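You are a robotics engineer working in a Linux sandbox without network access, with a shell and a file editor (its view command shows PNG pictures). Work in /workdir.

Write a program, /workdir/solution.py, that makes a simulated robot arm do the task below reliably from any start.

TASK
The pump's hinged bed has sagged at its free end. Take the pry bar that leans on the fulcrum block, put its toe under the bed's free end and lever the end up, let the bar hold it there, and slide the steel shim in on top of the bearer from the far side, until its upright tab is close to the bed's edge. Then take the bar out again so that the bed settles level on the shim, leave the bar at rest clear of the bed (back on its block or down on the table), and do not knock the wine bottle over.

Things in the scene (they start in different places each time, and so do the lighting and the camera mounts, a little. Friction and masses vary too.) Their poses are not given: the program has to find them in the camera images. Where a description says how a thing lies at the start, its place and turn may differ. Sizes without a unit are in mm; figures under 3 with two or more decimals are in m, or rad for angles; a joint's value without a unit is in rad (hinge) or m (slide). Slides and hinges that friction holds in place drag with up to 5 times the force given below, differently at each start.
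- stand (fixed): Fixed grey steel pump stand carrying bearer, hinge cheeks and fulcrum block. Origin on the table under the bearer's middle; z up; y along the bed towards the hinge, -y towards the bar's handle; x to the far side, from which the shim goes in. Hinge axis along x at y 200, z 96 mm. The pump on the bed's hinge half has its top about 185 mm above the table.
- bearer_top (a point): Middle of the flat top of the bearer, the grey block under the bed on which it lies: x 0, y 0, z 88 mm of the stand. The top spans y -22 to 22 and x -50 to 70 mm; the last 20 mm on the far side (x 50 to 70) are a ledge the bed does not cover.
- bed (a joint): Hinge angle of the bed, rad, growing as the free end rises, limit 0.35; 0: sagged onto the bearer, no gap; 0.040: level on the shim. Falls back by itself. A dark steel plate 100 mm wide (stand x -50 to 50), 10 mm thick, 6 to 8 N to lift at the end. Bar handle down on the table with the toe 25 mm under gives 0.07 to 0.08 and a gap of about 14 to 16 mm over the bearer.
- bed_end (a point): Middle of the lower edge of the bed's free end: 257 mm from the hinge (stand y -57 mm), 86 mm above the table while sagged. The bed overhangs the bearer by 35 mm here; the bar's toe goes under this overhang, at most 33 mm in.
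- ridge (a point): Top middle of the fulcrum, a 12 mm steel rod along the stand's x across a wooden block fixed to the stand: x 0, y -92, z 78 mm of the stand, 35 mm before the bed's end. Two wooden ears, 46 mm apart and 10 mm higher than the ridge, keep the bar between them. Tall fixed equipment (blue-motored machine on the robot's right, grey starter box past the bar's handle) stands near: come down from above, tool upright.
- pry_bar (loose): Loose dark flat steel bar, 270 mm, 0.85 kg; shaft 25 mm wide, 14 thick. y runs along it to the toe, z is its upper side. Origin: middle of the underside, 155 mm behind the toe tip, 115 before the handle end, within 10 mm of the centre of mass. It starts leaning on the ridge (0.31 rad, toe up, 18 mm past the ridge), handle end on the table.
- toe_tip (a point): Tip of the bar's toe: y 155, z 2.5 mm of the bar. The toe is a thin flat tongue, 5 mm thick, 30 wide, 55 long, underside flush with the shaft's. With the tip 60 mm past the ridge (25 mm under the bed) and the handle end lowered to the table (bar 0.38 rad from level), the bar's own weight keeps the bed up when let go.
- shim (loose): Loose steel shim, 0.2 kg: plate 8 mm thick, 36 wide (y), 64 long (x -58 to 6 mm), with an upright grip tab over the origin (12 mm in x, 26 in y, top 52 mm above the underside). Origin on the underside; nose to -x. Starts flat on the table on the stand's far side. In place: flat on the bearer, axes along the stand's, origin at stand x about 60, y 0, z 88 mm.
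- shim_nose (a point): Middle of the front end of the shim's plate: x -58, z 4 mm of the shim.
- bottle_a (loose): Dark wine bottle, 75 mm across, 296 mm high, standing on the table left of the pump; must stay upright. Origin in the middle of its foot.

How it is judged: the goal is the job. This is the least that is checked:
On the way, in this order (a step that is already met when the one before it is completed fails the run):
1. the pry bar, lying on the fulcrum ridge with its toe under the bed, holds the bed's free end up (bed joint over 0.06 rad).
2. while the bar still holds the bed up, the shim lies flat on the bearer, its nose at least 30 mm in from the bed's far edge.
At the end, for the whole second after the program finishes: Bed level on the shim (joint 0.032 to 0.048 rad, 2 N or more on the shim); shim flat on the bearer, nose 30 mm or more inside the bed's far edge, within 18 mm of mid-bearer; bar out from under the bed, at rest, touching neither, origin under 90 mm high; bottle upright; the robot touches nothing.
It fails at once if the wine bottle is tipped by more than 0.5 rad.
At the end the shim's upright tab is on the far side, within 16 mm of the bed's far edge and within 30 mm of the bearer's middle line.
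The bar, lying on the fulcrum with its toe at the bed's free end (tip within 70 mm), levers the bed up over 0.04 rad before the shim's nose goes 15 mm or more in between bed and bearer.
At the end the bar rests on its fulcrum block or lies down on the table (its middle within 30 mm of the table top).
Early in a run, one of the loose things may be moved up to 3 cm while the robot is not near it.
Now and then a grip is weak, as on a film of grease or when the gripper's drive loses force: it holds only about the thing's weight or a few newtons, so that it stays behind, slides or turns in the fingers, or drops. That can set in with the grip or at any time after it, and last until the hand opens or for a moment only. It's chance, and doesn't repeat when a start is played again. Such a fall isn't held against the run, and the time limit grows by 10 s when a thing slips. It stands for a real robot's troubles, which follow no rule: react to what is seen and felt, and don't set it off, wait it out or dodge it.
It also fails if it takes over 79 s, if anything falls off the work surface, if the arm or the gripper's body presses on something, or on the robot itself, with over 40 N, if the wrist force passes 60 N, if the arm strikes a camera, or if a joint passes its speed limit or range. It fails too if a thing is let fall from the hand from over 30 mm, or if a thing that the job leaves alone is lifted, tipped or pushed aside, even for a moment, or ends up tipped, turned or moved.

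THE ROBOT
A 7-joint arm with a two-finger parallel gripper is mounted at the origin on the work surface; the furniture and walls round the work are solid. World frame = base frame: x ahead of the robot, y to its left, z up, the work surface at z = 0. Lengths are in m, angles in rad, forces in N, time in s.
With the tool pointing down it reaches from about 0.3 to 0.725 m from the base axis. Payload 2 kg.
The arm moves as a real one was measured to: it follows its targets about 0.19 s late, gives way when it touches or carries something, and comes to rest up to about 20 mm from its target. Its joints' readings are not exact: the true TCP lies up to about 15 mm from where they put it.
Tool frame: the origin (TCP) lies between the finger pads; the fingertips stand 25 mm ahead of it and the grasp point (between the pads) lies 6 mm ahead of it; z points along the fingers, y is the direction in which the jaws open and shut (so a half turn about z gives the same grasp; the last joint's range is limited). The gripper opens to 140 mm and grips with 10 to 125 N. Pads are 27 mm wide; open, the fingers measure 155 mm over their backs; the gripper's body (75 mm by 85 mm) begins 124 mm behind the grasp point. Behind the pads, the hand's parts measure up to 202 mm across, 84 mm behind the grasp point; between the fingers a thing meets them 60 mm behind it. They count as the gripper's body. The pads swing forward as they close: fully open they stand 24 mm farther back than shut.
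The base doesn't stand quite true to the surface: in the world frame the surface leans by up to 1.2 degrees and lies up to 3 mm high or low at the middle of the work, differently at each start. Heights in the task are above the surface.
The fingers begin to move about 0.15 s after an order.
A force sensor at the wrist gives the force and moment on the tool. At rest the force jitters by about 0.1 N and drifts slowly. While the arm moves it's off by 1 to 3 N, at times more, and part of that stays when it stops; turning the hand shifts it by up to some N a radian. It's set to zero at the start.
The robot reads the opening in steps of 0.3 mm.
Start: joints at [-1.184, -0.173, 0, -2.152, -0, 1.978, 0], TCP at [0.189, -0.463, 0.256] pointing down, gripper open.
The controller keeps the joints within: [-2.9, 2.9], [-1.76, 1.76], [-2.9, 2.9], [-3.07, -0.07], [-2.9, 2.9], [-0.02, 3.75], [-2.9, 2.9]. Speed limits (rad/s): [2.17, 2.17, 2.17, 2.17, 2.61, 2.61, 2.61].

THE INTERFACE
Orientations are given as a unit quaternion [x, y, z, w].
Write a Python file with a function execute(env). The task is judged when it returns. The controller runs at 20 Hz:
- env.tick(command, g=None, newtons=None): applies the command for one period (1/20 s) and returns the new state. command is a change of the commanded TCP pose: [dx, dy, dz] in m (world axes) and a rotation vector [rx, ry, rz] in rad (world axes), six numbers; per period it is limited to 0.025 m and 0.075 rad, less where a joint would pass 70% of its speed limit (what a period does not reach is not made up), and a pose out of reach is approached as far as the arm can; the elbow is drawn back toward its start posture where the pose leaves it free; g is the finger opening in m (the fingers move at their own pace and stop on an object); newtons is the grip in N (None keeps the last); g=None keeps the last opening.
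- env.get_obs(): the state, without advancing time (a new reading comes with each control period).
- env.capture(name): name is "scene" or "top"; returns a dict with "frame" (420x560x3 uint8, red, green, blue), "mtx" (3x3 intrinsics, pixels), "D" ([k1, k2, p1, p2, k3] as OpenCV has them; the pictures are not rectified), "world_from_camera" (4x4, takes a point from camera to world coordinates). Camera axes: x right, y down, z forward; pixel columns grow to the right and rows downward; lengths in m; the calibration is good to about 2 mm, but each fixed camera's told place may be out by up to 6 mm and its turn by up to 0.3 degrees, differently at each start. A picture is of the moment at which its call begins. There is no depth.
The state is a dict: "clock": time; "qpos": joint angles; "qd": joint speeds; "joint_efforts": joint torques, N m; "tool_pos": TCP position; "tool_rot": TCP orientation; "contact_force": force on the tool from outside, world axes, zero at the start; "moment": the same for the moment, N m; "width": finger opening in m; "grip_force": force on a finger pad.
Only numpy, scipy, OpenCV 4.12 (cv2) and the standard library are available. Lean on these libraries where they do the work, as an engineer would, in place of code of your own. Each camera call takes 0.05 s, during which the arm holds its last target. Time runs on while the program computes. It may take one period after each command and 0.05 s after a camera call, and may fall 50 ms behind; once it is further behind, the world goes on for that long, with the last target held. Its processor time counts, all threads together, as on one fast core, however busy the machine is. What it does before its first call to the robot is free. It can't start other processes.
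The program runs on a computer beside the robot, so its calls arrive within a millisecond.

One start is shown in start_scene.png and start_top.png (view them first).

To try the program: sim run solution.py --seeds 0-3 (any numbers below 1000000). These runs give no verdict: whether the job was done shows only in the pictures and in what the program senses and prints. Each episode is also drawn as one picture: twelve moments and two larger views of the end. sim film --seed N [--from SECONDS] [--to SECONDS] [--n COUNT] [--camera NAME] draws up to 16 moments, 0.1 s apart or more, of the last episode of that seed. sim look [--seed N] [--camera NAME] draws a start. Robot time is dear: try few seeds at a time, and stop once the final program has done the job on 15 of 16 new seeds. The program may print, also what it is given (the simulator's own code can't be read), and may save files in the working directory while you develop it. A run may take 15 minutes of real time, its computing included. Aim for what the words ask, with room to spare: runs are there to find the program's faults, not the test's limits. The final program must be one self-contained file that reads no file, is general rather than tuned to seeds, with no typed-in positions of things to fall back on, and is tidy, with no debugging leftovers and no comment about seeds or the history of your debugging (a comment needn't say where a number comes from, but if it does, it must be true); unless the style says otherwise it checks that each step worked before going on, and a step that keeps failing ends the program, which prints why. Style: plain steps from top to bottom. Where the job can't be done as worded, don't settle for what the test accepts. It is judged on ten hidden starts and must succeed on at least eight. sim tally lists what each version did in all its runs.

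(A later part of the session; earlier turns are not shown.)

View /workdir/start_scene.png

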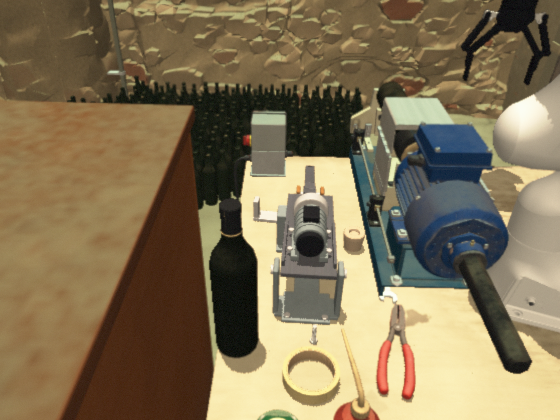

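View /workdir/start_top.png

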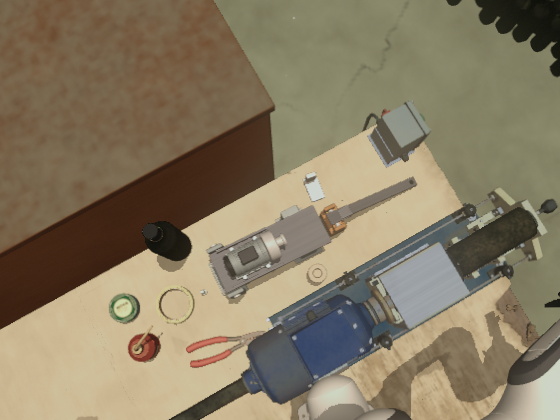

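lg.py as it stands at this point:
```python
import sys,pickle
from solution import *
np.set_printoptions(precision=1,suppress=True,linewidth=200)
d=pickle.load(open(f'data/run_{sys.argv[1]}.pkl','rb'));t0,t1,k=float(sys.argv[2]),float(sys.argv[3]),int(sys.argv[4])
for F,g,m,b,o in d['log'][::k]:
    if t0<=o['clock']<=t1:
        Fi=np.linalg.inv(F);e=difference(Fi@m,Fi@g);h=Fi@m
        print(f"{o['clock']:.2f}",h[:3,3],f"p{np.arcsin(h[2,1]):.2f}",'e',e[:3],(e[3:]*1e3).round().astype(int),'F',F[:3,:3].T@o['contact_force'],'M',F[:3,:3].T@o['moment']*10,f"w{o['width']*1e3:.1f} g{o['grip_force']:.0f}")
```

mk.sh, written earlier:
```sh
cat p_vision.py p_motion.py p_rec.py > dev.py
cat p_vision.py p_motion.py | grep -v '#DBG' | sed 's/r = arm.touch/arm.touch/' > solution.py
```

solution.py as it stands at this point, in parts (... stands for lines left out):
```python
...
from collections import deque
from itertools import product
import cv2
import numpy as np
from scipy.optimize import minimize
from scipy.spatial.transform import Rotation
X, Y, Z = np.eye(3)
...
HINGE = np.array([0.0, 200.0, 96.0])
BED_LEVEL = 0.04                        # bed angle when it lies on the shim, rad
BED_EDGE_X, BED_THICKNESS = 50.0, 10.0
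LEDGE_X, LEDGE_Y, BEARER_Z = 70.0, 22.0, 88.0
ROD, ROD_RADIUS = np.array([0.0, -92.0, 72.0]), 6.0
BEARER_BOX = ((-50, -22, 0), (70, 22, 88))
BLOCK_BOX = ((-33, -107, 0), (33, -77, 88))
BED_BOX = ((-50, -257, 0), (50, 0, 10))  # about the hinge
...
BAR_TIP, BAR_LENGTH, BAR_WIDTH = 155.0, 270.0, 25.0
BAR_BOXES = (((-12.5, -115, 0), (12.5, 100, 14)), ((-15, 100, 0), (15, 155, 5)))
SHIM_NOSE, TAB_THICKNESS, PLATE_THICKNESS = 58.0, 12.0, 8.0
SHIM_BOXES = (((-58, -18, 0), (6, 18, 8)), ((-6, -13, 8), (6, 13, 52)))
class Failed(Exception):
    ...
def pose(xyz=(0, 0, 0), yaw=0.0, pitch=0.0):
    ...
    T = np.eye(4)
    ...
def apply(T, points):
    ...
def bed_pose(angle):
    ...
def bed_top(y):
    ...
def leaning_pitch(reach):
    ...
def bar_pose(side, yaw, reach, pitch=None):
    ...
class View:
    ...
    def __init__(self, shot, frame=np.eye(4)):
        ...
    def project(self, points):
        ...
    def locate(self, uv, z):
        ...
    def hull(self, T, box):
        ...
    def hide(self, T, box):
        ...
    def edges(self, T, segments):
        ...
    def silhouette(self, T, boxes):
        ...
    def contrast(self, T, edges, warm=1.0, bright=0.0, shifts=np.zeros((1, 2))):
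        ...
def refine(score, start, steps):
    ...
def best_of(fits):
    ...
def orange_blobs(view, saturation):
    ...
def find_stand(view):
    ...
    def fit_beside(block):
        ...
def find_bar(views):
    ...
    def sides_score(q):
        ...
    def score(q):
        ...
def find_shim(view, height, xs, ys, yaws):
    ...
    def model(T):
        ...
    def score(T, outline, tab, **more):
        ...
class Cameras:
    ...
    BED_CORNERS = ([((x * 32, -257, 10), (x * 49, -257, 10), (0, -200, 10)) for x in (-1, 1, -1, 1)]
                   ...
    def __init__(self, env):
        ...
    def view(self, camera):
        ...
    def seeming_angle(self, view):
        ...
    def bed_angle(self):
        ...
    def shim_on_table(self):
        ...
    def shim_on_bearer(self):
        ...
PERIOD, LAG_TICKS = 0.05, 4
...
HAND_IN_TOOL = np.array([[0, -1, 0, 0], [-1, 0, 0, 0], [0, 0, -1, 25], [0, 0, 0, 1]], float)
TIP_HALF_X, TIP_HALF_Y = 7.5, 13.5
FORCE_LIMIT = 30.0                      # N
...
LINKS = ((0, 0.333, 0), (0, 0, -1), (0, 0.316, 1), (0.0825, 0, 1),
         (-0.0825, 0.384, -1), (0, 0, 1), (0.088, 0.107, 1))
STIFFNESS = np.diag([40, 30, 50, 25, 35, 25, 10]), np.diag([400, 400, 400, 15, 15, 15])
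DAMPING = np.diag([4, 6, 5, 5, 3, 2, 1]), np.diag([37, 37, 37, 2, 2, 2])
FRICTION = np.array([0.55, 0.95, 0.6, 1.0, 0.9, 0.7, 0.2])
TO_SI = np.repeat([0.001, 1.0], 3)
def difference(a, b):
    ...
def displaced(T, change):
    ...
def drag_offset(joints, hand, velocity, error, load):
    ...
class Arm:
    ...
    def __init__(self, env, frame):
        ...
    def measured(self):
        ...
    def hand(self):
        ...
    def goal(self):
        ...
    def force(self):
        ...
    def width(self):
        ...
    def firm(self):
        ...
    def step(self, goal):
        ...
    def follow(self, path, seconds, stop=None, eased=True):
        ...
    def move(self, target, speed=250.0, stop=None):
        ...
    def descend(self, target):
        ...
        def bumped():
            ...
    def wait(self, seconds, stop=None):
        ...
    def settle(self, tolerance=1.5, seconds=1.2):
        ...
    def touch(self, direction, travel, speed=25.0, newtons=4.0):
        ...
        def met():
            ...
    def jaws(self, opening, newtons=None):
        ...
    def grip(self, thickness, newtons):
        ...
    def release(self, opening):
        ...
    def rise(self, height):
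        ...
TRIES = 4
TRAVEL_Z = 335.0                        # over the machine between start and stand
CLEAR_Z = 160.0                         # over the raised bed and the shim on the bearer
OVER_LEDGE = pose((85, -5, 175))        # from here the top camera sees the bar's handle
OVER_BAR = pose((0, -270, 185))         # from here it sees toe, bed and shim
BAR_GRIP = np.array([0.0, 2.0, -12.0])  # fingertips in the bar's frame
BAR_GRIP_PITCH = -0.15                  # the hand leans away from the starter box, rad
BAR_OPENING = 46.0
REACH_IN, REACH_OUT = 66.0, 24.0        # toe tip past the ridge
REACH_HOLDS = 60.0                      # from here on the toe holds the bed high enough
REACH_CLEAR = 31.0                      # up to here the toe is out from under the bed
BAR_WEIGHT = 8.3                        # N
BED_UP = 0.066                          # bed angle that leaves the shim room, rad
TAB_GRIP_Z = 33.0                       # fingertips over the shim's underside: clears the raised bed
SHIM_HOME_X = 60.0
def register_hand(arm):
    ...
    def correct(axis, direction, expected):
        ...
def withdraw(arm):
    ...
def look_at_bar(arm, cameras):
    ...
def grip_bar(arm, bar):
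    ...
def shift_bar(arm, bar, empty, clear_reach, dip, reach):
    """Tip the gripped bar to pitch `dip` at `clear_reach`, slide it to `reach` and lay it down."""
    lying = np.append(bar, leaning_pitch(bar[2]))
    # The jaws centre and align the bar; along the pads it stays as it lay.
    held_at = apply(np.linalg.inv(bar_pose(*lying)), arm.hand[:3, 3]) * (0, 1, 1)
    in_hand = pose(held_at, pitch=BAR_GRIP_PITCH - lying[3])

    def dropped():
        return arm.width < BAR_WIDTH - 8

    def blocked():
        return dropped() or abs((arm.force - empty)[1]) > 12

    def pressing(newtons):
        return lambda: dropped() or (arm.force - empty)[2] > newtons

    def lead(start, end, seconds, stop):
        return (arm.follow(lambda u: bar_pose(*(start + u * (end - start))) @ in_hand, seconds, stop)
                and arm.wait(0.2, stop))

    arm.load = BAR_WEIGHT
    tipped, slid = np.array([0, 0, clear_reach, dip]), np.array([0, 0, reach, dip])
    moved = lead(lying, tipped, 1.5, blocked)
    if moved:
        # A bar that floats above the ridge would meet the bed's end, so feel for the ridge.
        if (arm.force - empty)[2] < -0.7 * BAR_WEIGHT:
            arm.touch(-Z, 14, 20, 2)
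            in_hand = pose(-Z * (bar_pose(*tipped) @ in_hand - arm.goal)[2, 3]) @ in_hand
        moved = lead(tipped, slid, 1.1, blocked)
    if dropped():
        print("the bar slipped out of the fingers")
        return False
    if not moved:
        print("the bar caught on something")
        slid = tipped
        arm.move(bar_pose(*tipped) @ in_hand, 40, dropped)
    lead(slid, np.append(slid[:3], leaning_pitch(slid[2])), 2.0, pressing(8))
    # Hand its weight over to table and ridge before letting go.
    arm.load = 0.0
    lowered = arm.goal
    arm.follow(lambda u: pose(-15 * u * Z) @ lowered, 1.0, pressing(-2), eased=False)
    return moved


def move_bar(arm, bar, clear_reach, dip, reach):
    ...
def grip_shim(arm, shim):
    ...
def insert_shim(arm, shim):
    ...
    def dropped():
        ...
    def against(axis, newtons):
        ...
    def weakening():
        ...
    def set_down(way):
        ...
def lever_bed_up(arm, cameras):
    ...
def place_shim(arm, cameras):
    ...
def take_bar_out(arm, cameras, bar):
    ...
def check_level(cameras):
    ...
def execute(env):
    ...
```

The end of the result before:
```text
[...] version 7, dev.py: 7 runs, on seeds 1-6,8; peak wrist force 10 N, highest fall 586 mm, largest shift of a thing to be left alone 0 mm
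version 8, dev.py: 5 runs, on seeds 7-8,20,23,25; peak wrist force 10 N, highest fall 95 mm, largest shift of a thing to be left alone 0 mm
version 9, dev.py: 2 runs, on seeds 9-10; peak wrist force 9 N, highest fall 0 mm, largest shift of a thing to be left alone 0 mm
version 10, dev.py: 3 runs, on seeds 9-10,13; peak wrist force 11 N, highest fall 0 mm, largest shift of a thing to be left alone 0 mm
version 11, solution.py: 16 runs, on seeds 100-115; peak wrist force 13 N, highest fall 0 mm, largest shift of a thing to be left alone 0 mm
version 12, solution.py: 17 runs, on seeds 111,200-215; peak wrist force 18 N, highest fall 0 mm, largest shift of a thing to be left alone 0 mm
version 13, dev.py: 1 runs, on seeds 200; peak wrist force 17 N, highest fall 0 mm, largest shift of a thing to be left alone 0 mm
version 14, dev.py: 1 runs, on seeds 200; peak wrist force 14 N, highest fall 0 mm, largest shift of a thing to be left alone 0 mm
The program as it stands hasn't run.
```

```bash
cd /workdir && cp solution.py solution_prev.py && python3 - <<'E'
s=open('p_motion.py').read()
s=s.replace("""    arm.load = BAR_WEIGHT
    tipped""","""    arm.load, unloaded_bias = BAR_WEIGHT, arm.bias
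    tipped""")
s=s.replace("""    arm.load = 0.0
    lowered""","""    arm.load, arm.bias = 0.0, unloaded_bias
    lowered""")
open('p_motion.py','w').write(s)
E
sh mk.sh; sim run dev.py --seeds 200,8 2>&1 | tail -50; python3 lg.py b163ae 14 22 4
```

```text
seed 200: ran (46.41 s, 1.21 s of it while the program computed)
  peaks (forces smoothed over 0.04 s; joint_speed as a share of its limit): {'wrist_N': 8.57, 'joint_speed': 0.47}
  printed:
      bar 2.7 [ 0.613  0.    20.349]
      ridge [ 0.525 -0.442 -8.13 ] [   0.339 -224.769   80.955]
      ridge [-0.279 -0.564 -4.717] [   0.647 -225.299   79.495]
    bed levered to 0.086 rad
      on table 0.96 [ 115.233 -109.723   -0.153]
      plate [ 116.692 -110.722   10.188]
      ledge [114.    0.  121.5] [112.374  -0.386 119.997] [-1.53  -0.507 -0.66 ]
      in [ 59.774   0.195 122.677] [0.949 0.694 0.435]
      bar 1.72 [ 0.189 -0.008 66.183]
      on table 0.43 [167.039  38.263   1.527]
      on bearer 0.43 [59.35  -0.443 -0.035]
    shim is in, tab seen at x 59.4, y -0.4
      ridge [-0.156 -0.163 -4.381] [   1.053 -178.125   63.414]
      bar 1.13 [ 0.358 -0.008 21.263]
    bar is out, tip 21 past the ridge
    done: the bed rests on the shim at 0.041 rad
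    key b163ae
seed 8: ran (55.32 s, 1.57 s of it while the program computed)
  peaks (forces smoothed over 0.04 s; joint_speed as a share of its limit): {'wrist_N': 12.84, 'joint_speed': 0.51}
  printed:
      bar 2.1 [ 2.413 -0.002 21.088]
    the bar slipped out of the fingers
      bar 2.02 [ 8.057  0.003 20.675]
      ridge [ 1.106  2.132 -5.223] [   2.829 -222.008   81.11 ]
    bed levered to 0.084 rad
      on table 1.09 [115.465 -99.275  -0.146]
      plate [ 116.651 -100.203    6.654]
      ledge [114.    0.  121.5] [112.324  -0.658 119.837] [ 0.666 -0.372 -2.031]
      in [ 59.293  -0.187 122.089] [-0.072 -0.172 -1.858]
      bar 1.62 [-1.071  0.002 66.938]
      on table 0.41 [154.183 -62.411  -1.454]
      on bearer 0.52 [60.425  0.033 -0.019]
    shim is in, tab seen at x 60.4, y 0.0
      ridge [-0.048 -0.033 -7.647] [   0.473 -177.058   61.133]
      ridge [-1.48   1.255 -0.133] [   0.377 -178.876   54.691]
      bar 0.79 [ 2.246 -0.024 21.731]
    bar is out, tip 22 past the ridge
    done: the bed rests on the shim at 0.041 rad
    key 1c5223
seed 8 drawn, picture: /workdir/pics/film_100_8.png
seed 200 drawn, picture: /workdir/pics/film_100_200.png
2 run
14.12 [  -0.  -213.5   19.9] p-0.15 e [-0.7  2.7 -5.1] [5 2 1] F [-0.6 -0.2 -1.7] M [ 3.6 -0.2 -0. ] w46.0 g0
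14.32 [   1.  -214.8   19.7] p-0.15 e [ 0.4  1.4 -5.3] [3 2 2] F [-0.5 -0.3  0.2] M [ 3.2 -0.9  0.2] w46.0 g0
14.53 [   2.4 -216.1   25.9] p-0.15 e [1.8 0.1 0.9] [-1 -3  2] F [-0.5  0.1  0.1] M [ 3.3 -0.6  0.1] w46.0 g0
14.72 [  -0.4 -216.4   26.5] p-0.15 e [-1.  -0.2  1.5] [0 3 1] F [ 0.8 -0.   1.2] M [ 3.4 -4.5  0.9] w22.0 g90
14.93 [  -0.2 -216.7   26.9] p-0.15 e [-0.8 -0.5  1.9] [-1  1  0] F [-1.4  0.5  1.4] M [5.9 2.4 0.1] w22.0 g90
15.12 [  -0.1 -216.7   27. ] p-0.15 e [-0.8 -0.5  1.9] [-1  1  0] F [-1.6  0.8  1.9] M [ 6.3  3.1 -0. ] w22.0 g90
15.32 [   0.1 -216.9   27.3] p-0.15 e [-0.5 -0.2  0.2] [0 1 0] F [ 0.   0.3 -7.2] M [ 8.2 -1.1  0.2] w22.0 g88
15.53 [   1.1 -221.    28.2] p-0.18 e [ 0.5 -3.  -2.6] [ 4 -3 -1] F [ 0.2 -0.6 -8.4] M [ 8.3 -1.6  0.1] w21.7 g88
15.72 [   0.9 -223.1   32.6] p-0.22 e [ 0.3 -2.8 -5.7] [16  0 -1] F [ 0.1 -0.5 -8.7] M [10.3 -1.7  0.1] w21.7 g88
15.93 [   1.3 -223.6   43.5] p-0.30 e [ 0.9 -1.1 -4.7] [21  3  0] F [-0.3 -0.5 -8.8] M [14.7 -1.9  0.4] w21.7 g88
16.12 [   1.6 -222.8   56.2] p-0.38 e [ 1.3  1.2 -2.9] [22  2  1] F [ 0.  -0.6 -7.8] M [18.7 -1.7  0.4] w21.7 g88
16.32 [   1.8 -222.4   66.7] p-0.45 e [ 1.7  2.2 -2.6] [23 -4  2] F [-0.2 -0.7 -8.5] M [22.3 -2.2  0.9] w21.7 g88
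16.52 [  -1.5 -222.4   74.3] p-0.52 e [-1.5  2.1 -2.9] [20  3 -1] F [-0.2 -0.5 -8.3] M [24.8 -1.6  0.2] w21.7 g88
16.73 [  -1.  -224.2   80. ] p-0.56 e [-1.   0.1 -1.1] [ 5  1 -2] F [-0.3 -0.4 -8.2] M [26.2 -1.2  0.3] w21.7 g88
16.93 [   0.4 -224.8   81. ] p-0.57 e [ 0.4 -0.5 -0.2] [-2 -3 -2] F [ 0.3 -0.5 -8.1] M [26.4 -1.9  0.7] w21.7 g88
17.12 [   0.4 -225.1   80.9] p-0.57 e [ 0.4 -0.8  2.6] [-4 -3 -2] F [ 0.1 -0.8 -7.6] M [25.3 -1.8  0.5] w21.7 g88
17.32 [   0.6 -225.3   79.5] p-0.57 e [ 0.2 -0.1 -0.2] [-1  0  1] F [-1.  -0.1 -4.9] M [26.6  1.4 -0.2] w21.7 g88
17.52 [   0.2 -224.9   80.9] p-0.57 e [ 0.2 -1.5  1.3] [-7 -3 -4] F [ 0.  -1.5 -8.1] M [24.8 -1.6  0.6] w21.7 g88
17.73 [   1.  -218.1   80.5] p-0.57 e [ 1.  -2.   1.6] [-3 -2 -1] F [-0.  -1.  -7.9] M [26.6 -2.1  0.9] w21.7 g88
17.93 [   0.1 -207.6   78.1] p-0.56 e [ 0.1 -2.8  0.3] [ 2  1 -1] F [ 0.2 -1.5 -7.5] M [24.2 -2.1  0.6] w21.7 g88
18.12 [  -0.7 -197.1   77.7] p-0.57 e [-0.7 -4.5  1.2] [ 0  2 -1] F [-0.5 -1.7 -7.4] M [24.2 -1.8  0.5] w21.7 g88
18.32 [  -0.2 -185.1   76.9] p-0.57 e [-0.2 -2.2  1.3] [ 0  0 -1] F [-0.2 -1.5 -6.6] M [23.8 -1.2  0.4] w21.7 g88
18.52 [   1.2 -179.4   76.2] p-0.57 e [ 1.2 -0.4  1. ] [ 0 -3  1] F [-0.8 -1.1 -6.3] M [25.1  0.1  0.1] w21.7 g88
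18.73 [   1.2 -179.4   76.2] p-0.57 e [ 1.2 -0.4  1. ] [ 0 -3  1] F [-0.7 -0.9 -6.2] M [25.   0.   0.2] w21.7 g88
18.93 [   0.7 -179.1   75.8] p-0.56 e [ 0.7 -0.1  1.8] [-10  -5  -5] F [ 0.2 -2.1 -6.6] M [21.5 -1.4  0.4] w21.7 g88
19.12 [   0.1 -177.2   73. ] p-0.53 e [0.1 1.8 2.3] [-16  -6 -10] F [-0.1 -0.9 -6.8] M [21.6 -2.1  0.6] w21.7 g88
19.32 [   0.1 -176.9   68.1] p-0.48 e [0.1 1.9 2.2] [-18  -4  -7] F [-0.1 -0.4 -6.7] M [21.5 -2.1  0.5] w21.7 g88
19.52 [   0.  -176.5   63.1] p-0.41 e [0.  1.7 2.9] [-20  -2  -5] F [-0.3  0.7 -6.9] M [15.5 -2.5 -0.4] w21.7 g88
19.73 [  -0.1 -175.9   56.7] p-0.34 e [-0.1  1.3  2.7] [-21   0  -3] F [-1.1  1.3 -6.2] M [14.6  0.2 -0.9] w21.7 g88
19.93 [  -0.3 -174.9   50.2] p-0.27 e [-0.3  0.7  2.3] [-21  -2   0] F [ 0.2  1.8 -6.5] M [13.7 -3.  -0.1] w21.7 g88
20.12 [  -1.  -173.5   44.4] p-0.20 e [-1.   0.3  2. ] [-20   5  -1] F [-1.3  2.  -5.9] M [11.9 -1.1 -0.2] w21.7 g88
20.32 [  -1.4 -171.9   39. ] p-0.14 e [-1.4  0.2  1.1] [-12   6   0] F [-1.   2.2 -5.9] M [10.2  0.1 -0.1] w21.7 g88
20.52 [  -1.8 -171.3   37.3] p-0.10 e [-1.8 -0.5  2.3] [-7  5  1] F [-2.5  4.3 -2.2] M [ 6.6  7.8 -1.5] w21.7 g88
20.73 [  -1.8 -171.    37.1] p-0.08 e [-1.8 -0.7  3.2] [-2 -1  0] F [-3.8  3.8  0.1] M [ 3.  13.4 -2.5] w21.7 g88
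20.93 [  -1.8 -170.9   37. ] p-0.08 e [ 0.   0.1 -0.1] [0 0 0] F [-4.8  4.4  6.1] M [ 4.9 15.8 -1.6] w21.7 g89
21.12 [  -2.3 -170.6   36.4] p-0.08 e [-0.5  0.3 -0.6] [ 1  1 -1] F [ 0.5 -0.4  0.8] M [ 1.1 -1.3  0.2] w43.7 g0
21.32 [  -2.3 -170.6   36.4] p-0.08 e [-0.5  0.4 -0.7] [ 1  1 -1] F [-0.  -0.1 -0.2] M [ 2.  -0.5 -0. ] w46.0 g0
21.52 [  -1.9 -170.8   36.8] p-0.08 e [-0.1  0.2 -2.1] [ 0  0 -1] F [ 0.1  0.5 -0.9] M [ 2.  -0.5  0. ] w46.0 g0
21.73 [  -0.2 -171.2   53.5] p-0.06 e [  1.6  -0.3 -19.5] [ -9   1 -11] F [ 0.2 -0.3 -1.9] M [ 1.7 -0.7  0. ] w46.0 g0
21.93 [   1.3 -173.6  105.2] p-0.04 e [  3.1  -2.7 -18.9] [-15  -1 -11] F [ 0.4  0.2 -0.4] M [ 0.4 -0.8  0.1] w46.0 g0
```

```bash
cd /workdir && python3 lg.py 1c5223 13.5 17 2
```

```text
13.52 [   1.6 -265.6  175.2] p-0.02 e [ 1.2 -8.4  9.1] [14 -1 12] F [ 0.3 -2.5  1.4] M [-1.  -0.6 -0.1] w45.0 g0
13.62 [  -0.1 -257.2  161.3] p-0.04 e [ -1.  -12.5  13.9] [20  1  9] F [ 0.6 -1.3  1.5] M [-0.2 -0.5 -0.1] w46.0 g0
13.72 [  -1.  -243.8  141.5] p-0.07 e [ -2.3 -12.7  14.5] [22  5  6] F [-0.2  0.7 -0.3] M [ 1.4 -0.6 -0. ] w46.0 g0
13.82 [  -0.2 -227.1  119.2] p-0.10 e [-2.  -8.6 10.8] [20  9  6] F [ 0.9  0.7 -0.5] M [ 3.4 -0.9 -0. ] w46.0 g0
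13.92 [   1.2 -210.9   99. ] p-0.13 e [-0.8 -1.6  4.4] [15 10  8] F [ 1.5  2.1 -1.4] M [ 5.3 -1.  -0.1] w46.0 g0
14.02 [   2.1 -199.5   86.2] p-0.14 e [-0.1  6.2 -3.2] [8 8 9] F [ 1.   2.4 -0.7] M [ 6.1 -1.2 -0.1] w46.0 g0
14.12 [   2.5 -197.7   81.5] p-0.15 e [ 0.3  8.7 -3.8] [3 1 7] F [0.3 1.2 0.3] M [ 4.1 -0.5 -0.1] w46.0 g0
14.22 [   2.9 -202.5   78.9] p-0.15 e [0.7 5.5 4. ] [-2 -5  4] F [ 1.1 -0.   1.2] M [ 3.1 -0.6 -0.1] w46.0 g0
14.32 [   2.8 -208.1   72.5] p-0.15 e [ 0.6  1.9 11.6] [-5 -8  0] F [ 1.2 -0.3  1.3] M [ 2.9 -0.5 -0.2] w46.0 g0
14.42 [   2.4 -212.6   60.8] p-0.16 e [ 0.2 -0.4 14.5] [-6 -8 -1] F [ 0.4 -0.2 -0. ] M [ 2.9 -0.6 -0.1] w46.0 g0
14.52 [   2.  -215.1   45.3] p-0.15 e [-0.2 -1.  11.4] [-4 -4 -1] F [ 0.7 -0.4 -0.5] M [ 3.  -0.6 -0.1] w46.0 g0
14.62 [   1.8 -215.2   30. ] p-0.15 e [-0.4  0.1  3.8] [-1 -1 -1] F [ 1.2  0.  -1.3] M [ 3.8 -1.1 -0. ] w46.0 g0
14.72 [   1.5 -213.8   19.8] p-0.15 e [-0.7  1.6 -5.3] [4 3 1] F [ 0.3 -0.3 -1.7] M [ 3.6 -0.6 -0.1] w46.0 g0
14.82 [   0.6 -213.2   17.5] p-0.14 e [-1.6  2.2 -7.7] [6 6 1] F [ 0.3 -0.3 -0.6] M [ 3.  -0.7 -0. ] w46.0 g0
14.92 [   2.  -214.2   20.1] p-0.15 e [-0.2  1.3 -5. ] [4 2 1] F [ 0.4 -0.1 -0. ] M [ 3.3 -0.8 -0. ] w46.0 g0
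15.02 [   3.  -215.    23.4] p-0.15 e [ 0.9  0.5 -1.7] [ 1 -2  1] F [0.1 0.  0.3] M [ 3.2 -0.9 -0.1] w46.0 g0
15.12 [   3.4 -215.4   25.9] p-0.15 e [1.2 0.1 0.7] [ 0 -3  0] F [ 0.2 -0.2  0.5] M [ 3.1 -0.6 -0.1] w46.0 g0
15.22 [   3.6 -215.6   26.6] p-0.15 e [ 1.4 -0.1  1.5] [-1 -4  0] F [-2.8  6.2  6.3] M [ 16.2 -13.4   2.6] w24.0 g22
15.32 [   2.5 -215.6   26.8] p-0.15 e [ 0.3 -0.2  1.7] [-1 -1  1] F [1.  0.1 1.2] M [ 3.9 -2.8  0.4] w21.7 g89
15.42 [   2.6 -215.7   26.9] p-0.15 e [ 0.4 -0.2  1.7] [-1 -1  1] F [0.3 0.5 1.4] M [5.1 0.3 0.2] w21.7 g89
15.52 [   2.6 -215.6   26.9] p-0.15 e [ 0.4 -0.2  1.7] [-1 -1  1] F [-0.6 -0.8  1.8] M [0.3 2.3 1.6] w21.7 g89
15.62 [   2.6 -215.7   26.9] p-0.15 e [ 0.4 -0.2  1.7] [-1 -1  1] F [-0.2 -0.1  1.7] M [3.  0.7 1.6] w21.7 g89
15.72 [   2.6 -215.7   26.9] p-0.15 e [ 0.4 -0.3  1.7] [-1 -1  1] F [-0.1  0.2  1.9] M [3.2 0.9 1.7] w21.7 g89
15.82 [   2.7 -215.8   27. ] p-0.15 e [ 0.5 -0.3  1.8] [-1 -1  1] F [-0.5  1.4 -4.1] M [10.3  1.8  0.2] w21.7 g88
15.92 [   2.9 -216.8   28.2] p-0.16 e [ 0.8 -0.8  0.6] [ 0 -1  2] F [ 0.   1.5 -3.6] M [10.8  1.2  0.1] w21.4 g88
16.02 [   3.  -218.8   30.6] p-0.17 e [ 1.  -2.3  1.2] [ 2 -2  1] F [ 0.3  0.8 -4.2] M [9.2 0.5 0.3] w21.1 g88
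16.12 [   3.1 -221.4   34. ] p-0.19 e [ 1.2 -3.9  1.7] [ 5 -4  1] F [-0.3  0.5 -3.6] M [ 7.5 -0.2  0.4] w20.4 g88
16.22 [   3.3 -224.3   38.2] p-0.22 e [ 1.5 -5.6  2.1] [ 8 -5  1] F [-0.  -0.9 -2.8] M [ 4.9 -0.4  0.5] w19.8 g88
16.32 [   3.5 -227.    43.2] p-0.25 e [ 1.9 -7.2  2.7] [10 -7  1] F [-0.  -1.8 -2.4] M [ 2.5 -0.5  0.3] w18.8 g88
16.42 [   3.7 -229.    48.7] p-0.29 e [ 2.3 -8.   3.2] [11 -7  0] F [-0.2 -1.9 -2.2] M [ 1.1  1.2 -0.4] w17.5 g88
16.52 [   4.  -229.6   54.1] p-0.33 e [0. 0. 0.] [0 0 0] F [5.3 0.8 0.7] M [ 12.6 -14.6   5.5] w5.2 g2
16.62 [  -1.  -229.4   59.1] p-0.36 e [-5.   0.2  5. ] [-36   9  -4] F [0.8 2.6 1.6] M [ 9.2 -1.7  0.4] w0.0 g0
16.72 [   2.8 -224.3   61.1] p-0.36 e [-1.2  5.3  7. ] [-33  -1  -7] F [ 0.1 -0.5  4.2] M [-1.7 -0.4 -0.8] w10.0 g3
16.82 [   2.4 -223.    57.8] p-0.34 e [-1.7  6.6  3.7] [-19  -1 -11] F [-1.8 -0.5  4.2] M [ 2.6  5.  -2. ] w35.0 g1
16.92 [   0.  -224.9   55.5] p-0.34 e [-4.   4.6  1.5] [ -9   1 -14] F [-0.1  0.   0.7] M [ 6.8 -0.6 -0.2] w46.0 g0
```

```bash
cd /workdir && rm -f solution_prev.py && grep -n "DBG\|seed" solution.py; sim run solution.py --seeds 300-307 2>&1 | grep -v "printed:"
```

```text
seed 300: ran (46.51 s, 1.21 s of it while the program computed)
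  peaks (forces smoothed over 0.04 s; joint_speed as a share of its limit): {'wrist_N': 8.2, 'joint_speed': 0.48}
    bed levered to 0.083 rad
    shim is in, tab seen at x 59.5, y -1.2
    bar is out, tip 22 past the ridge
    done: the bed rests on the shim at 0.043 rad
seed 301: ran (46.87 s, 0.92 s of it while the program computed)
  peaks (forces smoothed over 0.04 s; joint_speed as a share of its limit): {'wrist_N': 8.09, 'joint_speed': 0.54}
    bed levered to 0.070 rad
    shim is in, tab seen at x 61.3, y -1.2
    bar is out, tip 22 past the ridge
    done: the bed rests on the shim at 0.041 rad
seed 302: ran (46.7 s, 1.25 s of it while the program computed)
  peaks (forces smoothed over 0.04 s; joint_speed as a share of its limit): {'wrist_N': 9.49, 'joint_speed': 0.45}
    bed levered to 0.084 rad
    shim is in, tab seen at x 59.6, y -1.4
    bar is out, tip 21 past the ridge
    done: the bed rests on the shim at 0.046 rad
seed 303: ran (47.21 s, 1.31 s of it while the program computed)
  peaks (forces smoothed over 0.04 s; joint_speed as a share of its limit): {'wrist_N': 8.12, 'joint_speed': 0.42}
    bed levered to 0.084 rad
    shim is in, tab seen at x 60.0, y -0.8
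    bar is out, tip 21 past the ridge
    done: the bed rests on the shim at 0.041 rad
seed 304: ran (46.26 s, 0.91 s of it while the program computed)
  peaks (forces smoothed over 0.04 s; joint_speed as a share of its limit): {'wrist_N': 8.8, 'joint_speed': 0.45}
    bed levered to 0.078 rad
    shim is in, tab seen at x 59.8, y -1.1
    bar is out, tip 22 past the ridge
    done: the bed rests on the shim at 0.042 rad
seed 305: ran (46.83 s, 1.33 s of it while the program computed)
  peaks (forces smoothed over 0.04 s; joint_speed as a share of its limit): {'wrist_N': 9.05, 'joint_speed': 0.42}
    bed levered to 0.077 rad
    shim is in, tab seen at x 59.5, y -1.1
    bar is out, tip 20 past the ridge
    done: the bed rests on the shim at 0.042 rad
seed 306: ran (46.34 s, 1.09 s of it while the program computed)
  peaks (forces smoothed over 0.04 s; joint_speed as a share of its limit): {'wrist_N': 8.77, 'joint_speed': 0.47}
    bed levered to 0.076 rad
    shim is in, tab seen at x 59.8, y -1.8
    bar is out, tip 20 past the ridge
    done: the bed rests on the shim at 0.045 rad
seed 307: ran (54.48 s, 1.12 s of it while the program computed)
  peaks (forces smoothed over 0.04 s; joint_speed as a share of its limit): {'wrist_N': 8.71, 'joint_speed': 0.47}
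    the bar slipped out of the fingers
    bed levered to 0.078 rad
    shim is in, tab seen at x 60.2, y -3.2
    bar is out, tip 19 past the ridge
    done: the bed rests on the shim at 0.039 rad
seed 300 drawn, picture: /workdir/pics/film_108_300.png
seed 301 drawn, picture: /workdir/pics/film_108_301.png
seed 302 drawn, picture: /workdir/pics/film_108_302.png
seed 303 drawn, picture: /workdir/pics/film_108_303.png
seed 304 drawn, picture: /workdir/pics/film_108_304.png
seed 305 drawn, picture: /workdir/pics/film_108_305.png
seed 306 drawn, picture: /workdir/pics/film_108_306.png
seed 307 drawn, picture: /workdir/pics/film_108_307.png
8 run
```

```bash
cd /workdir && sim run solution.py --seeds 308-315 2>&1 | grep -v "printed:"; sim tally | tail -3
```

View /workdir/pics/film_108_307.png

```text
seed 308: ran (46.82 s, 1.32 s of it while the program computed)
  peaks (forces smoothed over 0.04 s; joint_speed as a share of its limit): {'wrist_N': 8.23, 'joint_speed': 0.41}
    bed levered to 0.082 rad
    shim is in, tab seen at x 59.3, y -1.1
    bar is out, tip 22 past the ridge
    done: the bed rests on the shim at 0.038 rad
seed 309: ran (47.23 s, 1.18 s of it while the program computed)
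  peaks (forces smoothed over 0.04 s; joint_speed as a share of its limit): {'wrist_N': 8.66, 'joint_speed': 0.46}
    bed levered to 0.075 rad
    shim is in, tab seen at x 59.7, y -1.7
    bar is out, tip 21 past the ridge
    done: the bed rests on the shim at 0.041 rad
seed 310: ran (46.87 s, 1.17 s of it while the program computed)
  peaks (forces smoothed over 0.04 s; joint_speed as a share of its limit): {'wrist_N': 8.34, 'joint_speed': 0.42}
    bed levered to 0.083 rad
    shim is in, tab seen at x 59.8, y -1.5
    bar is out, tip 24 past the ridge
    done: the bed rests on the shim at 0.038 rad
seed 311: ran (62.43 s, 0.88 s of it while the program computed)
  peaks (forces smoothed over 0.04 s; joint_speed as a share of its limit): {'wrist_N': 7.79, 'joint_speed': 0.62}
    the bar slipped out of the fingers
    bed levered to 0.084 rad
    shim is in, tab seen at x 59.9, y -0.6
    no firm grip on the bar
    bar is out, tip 23 past the ridge
    done: the bed rests on the shim at 0.038 rad
seed 312: ran (46.4 s, 1.15 s of it while the program computed)
  peaks (forces smoothed over 0.04 s; joint_speed as a share of its limit): {'wrist_N': 8.7, 'joint_speed': 0.41}
    bed levered to 0.091 rad
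    shim is in, tab seen at x 60.2, y -0.5
    bar is out, tip 22 past the ridge
    done: the bed rests on the shim at 0.043 rad
seed 313: ran (46.25 s, 1.0 s of it while the program computed)
  peaks (forces smoothed over 0.04 s; joint_speed as a share of its limit): {'wrist_N': 8.72, 'joint_speed': 0.43}
    bed levered to 0.088 rad
    shim is in, tab seen at x 59.6, y -1.0
    bar is out, tip 21 past the ridge
    done: the bed rests on the shim at 0.042 rad
seed 314: ran (46.22 s, 0.97 s of it while the program computed)
  peaks (forces smoothed over 0.04 s; joint_speed as a share of its limit): {'wrist_N': 8.13, 'joint_speed': 0.39}
    bed levered to 0.083 rad
    shim is in, tab seen at x 59.5, y -1.7
    bar is out, tip 20 past the ridge
    done: the bed rests on the shim at 0.042 rad
seed 315: ran (46.43 s, 0.82 s of it while the program computed)
  peaks (forces smoothed over 0.04 s; joint_speed as a share of its limit): {'wrist_N': 8.57, 'joint_speed': 0.42}
    bed levered to 0.078 rad
    shim is in, tab seen at x 59.1, y -1.3
    bar is out, tip 20 past the ridge
    done: the bed rests on the shim at 0.038 rad
seed 308 drawn, picture: /workdir/pics/film_116_308.png
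seed 309 drawn, picture: /workdir/pics/film_116_309.png
seed 310 drawn, picture: /workdir/pics/film_116_310.png
seed 311 drawn, picture: /workdir/pics/film_116_311.png
seed 312 drawn, picture: /workdir/pics/film_116_312.png
seed 313 drawn, picture: /workdir/pics/film_116_313.png
seed 314 drawn, picture: /workdir/pics/film_116_314.png
seed 315 drawn, picture: /workdir/pics/film_116_315.png
8 run
version 14, dev.py: 1 runs, on seeds 200; peak wrist force 14 N, highest fall 0 mm, largest shift of a thing to be left alone 0 mm
version 15, dev.py: 2 runs, on seeds 8,200; peak wrist force 13 N, highest fall 0 mm, largest shift of a thing to be left alone 0 mm
version 16, solution.py as it stands: 16 runs, on seeds 300-315; peak wrist force 10 N, highest fall 4 mm, largest shift of a thing to be left alone 0 mm
```

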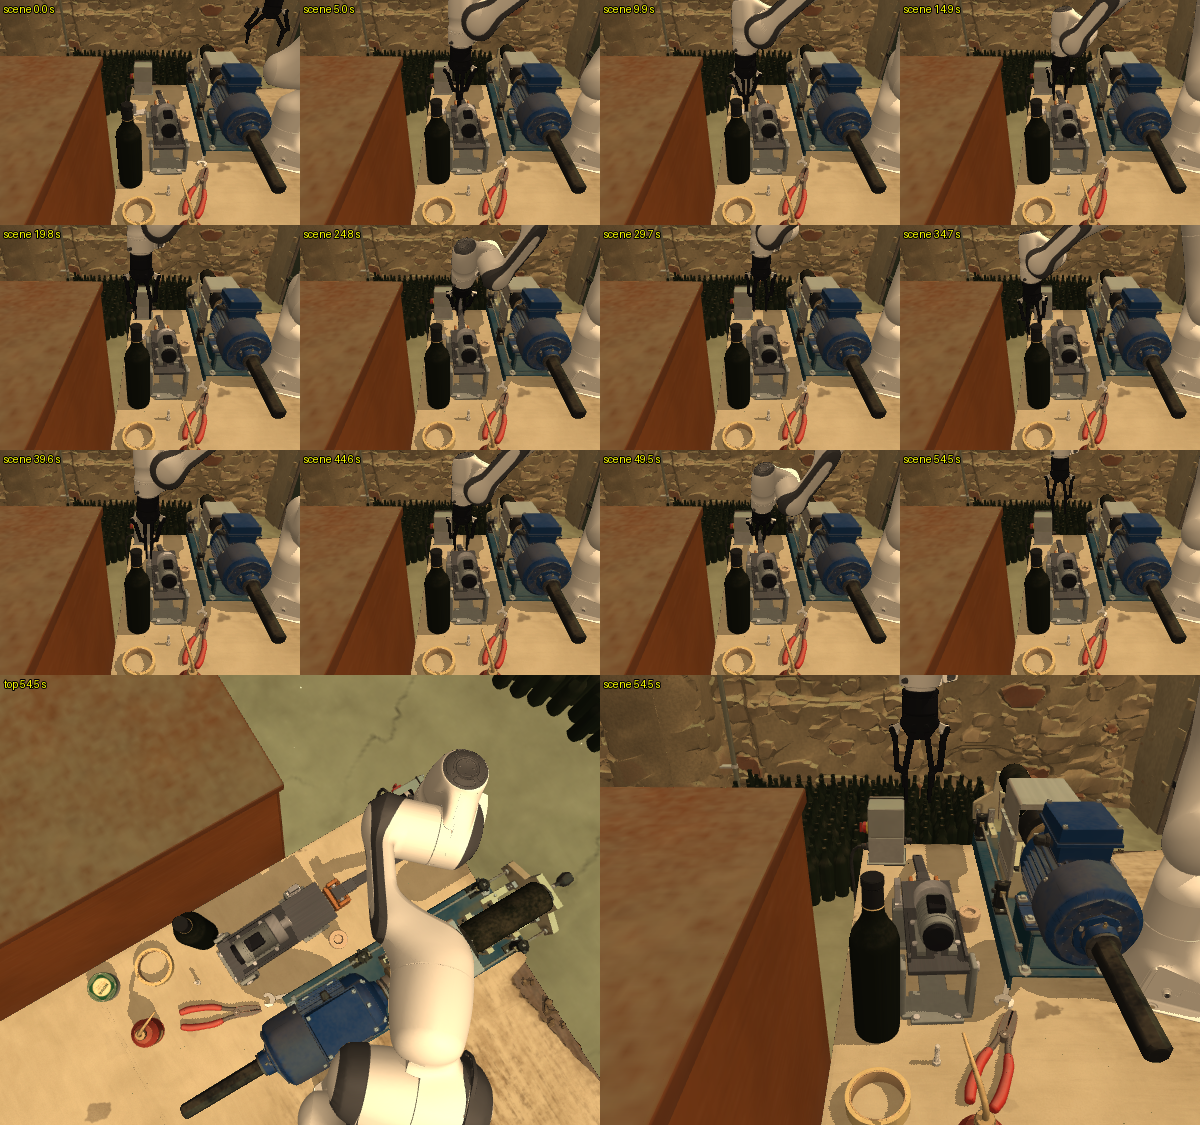

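```bash
cd /workdir && python3 - <<'E'
import cv2,glob,numpy as np
t=[]
for s in range(300,316):
    im=cv2.imread(glob.glob(f'pics/film_*_{s}.png')[0])
    a=cv2.resize(im[800:1010,140:420],(336,252)); b=cv2.resize(im[820:1072,820:1000],(144,252))
    c=np.hstack([a,b]); cv2.putText(c,str(s),(4,18),0,0.6,(0,255,255),2); t.append(c)
cv2.imwrite('pics/ends.png',np.vstack([np.hstack(t[i:i+4]) for i in range(0,16,4)]))
E
python3 -m pyflakes solution.py 2>/dev/null; wc -l solution.py; grep -n "open(\|^import\|^from" solution.py
```

View /workdir/pics/ends.png

```text
768 solution.py
7:from collections import deque
8:from itertools import product
10:import cv2
11:import numpy as np
12:from scipy.optimize import minimize
13:from scipy.spatial.transform import Rotation
```

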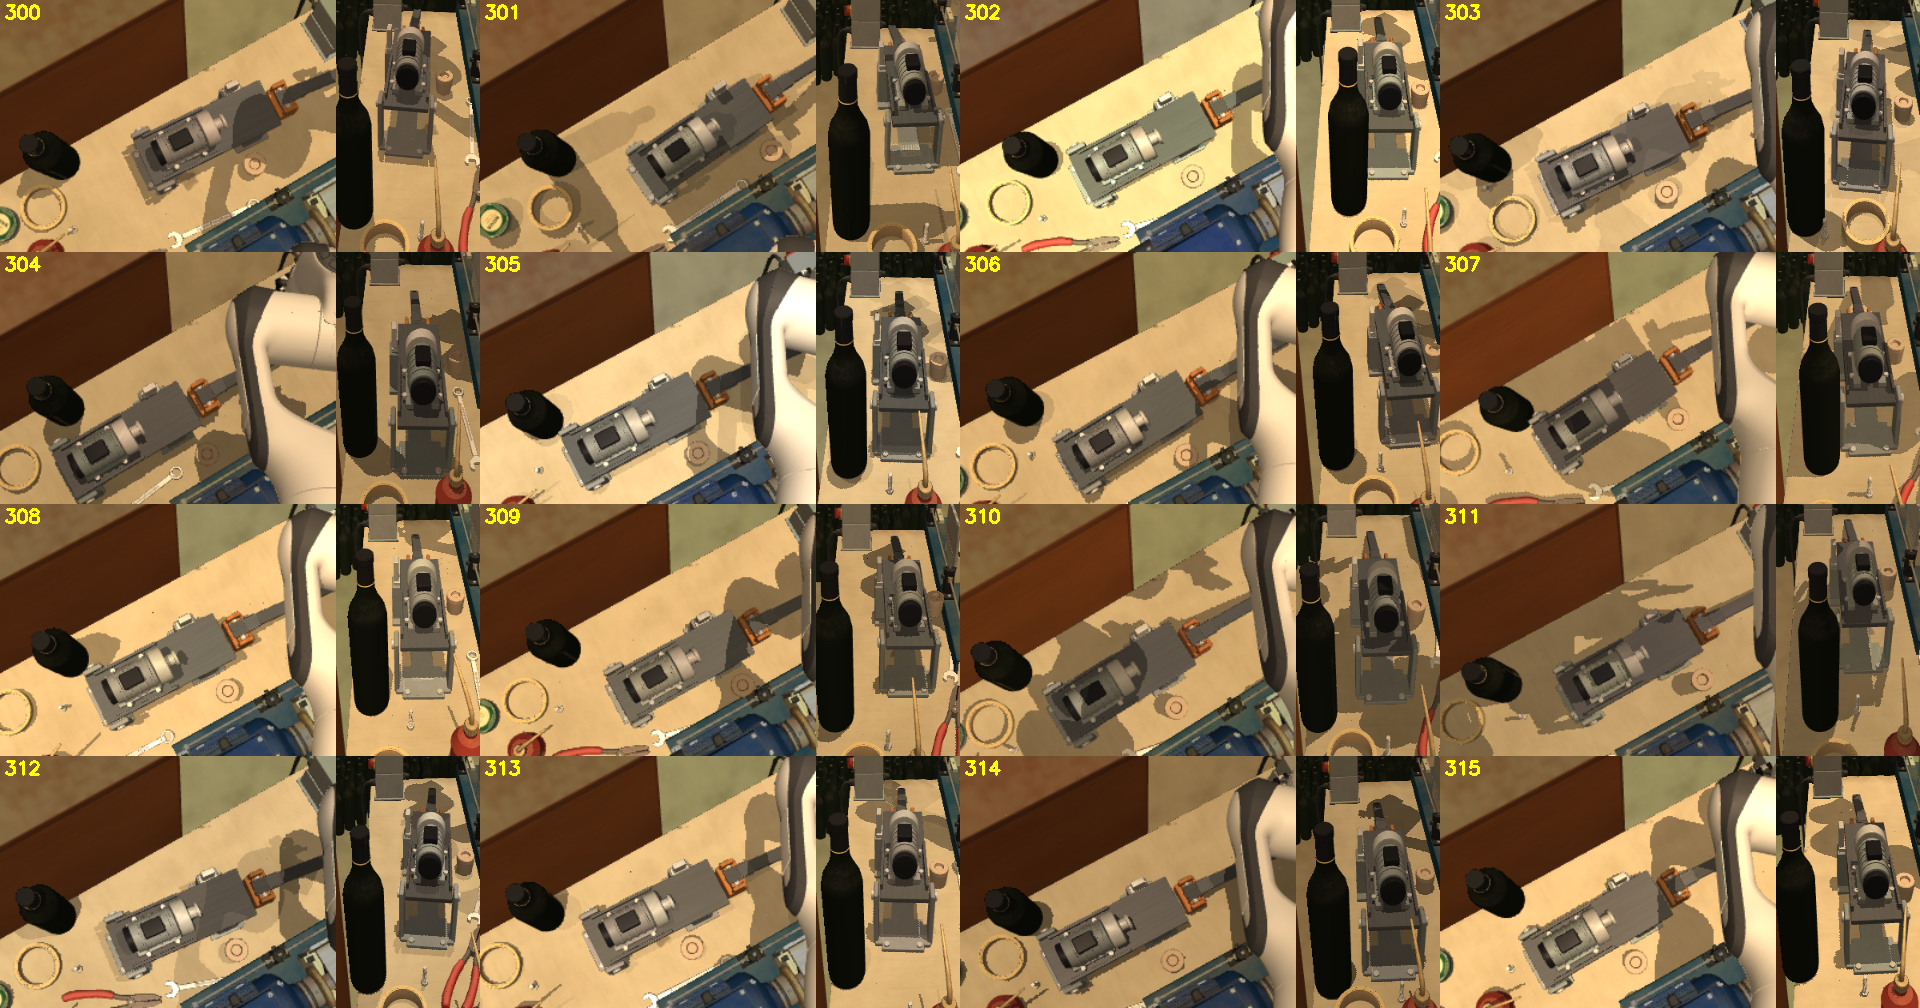

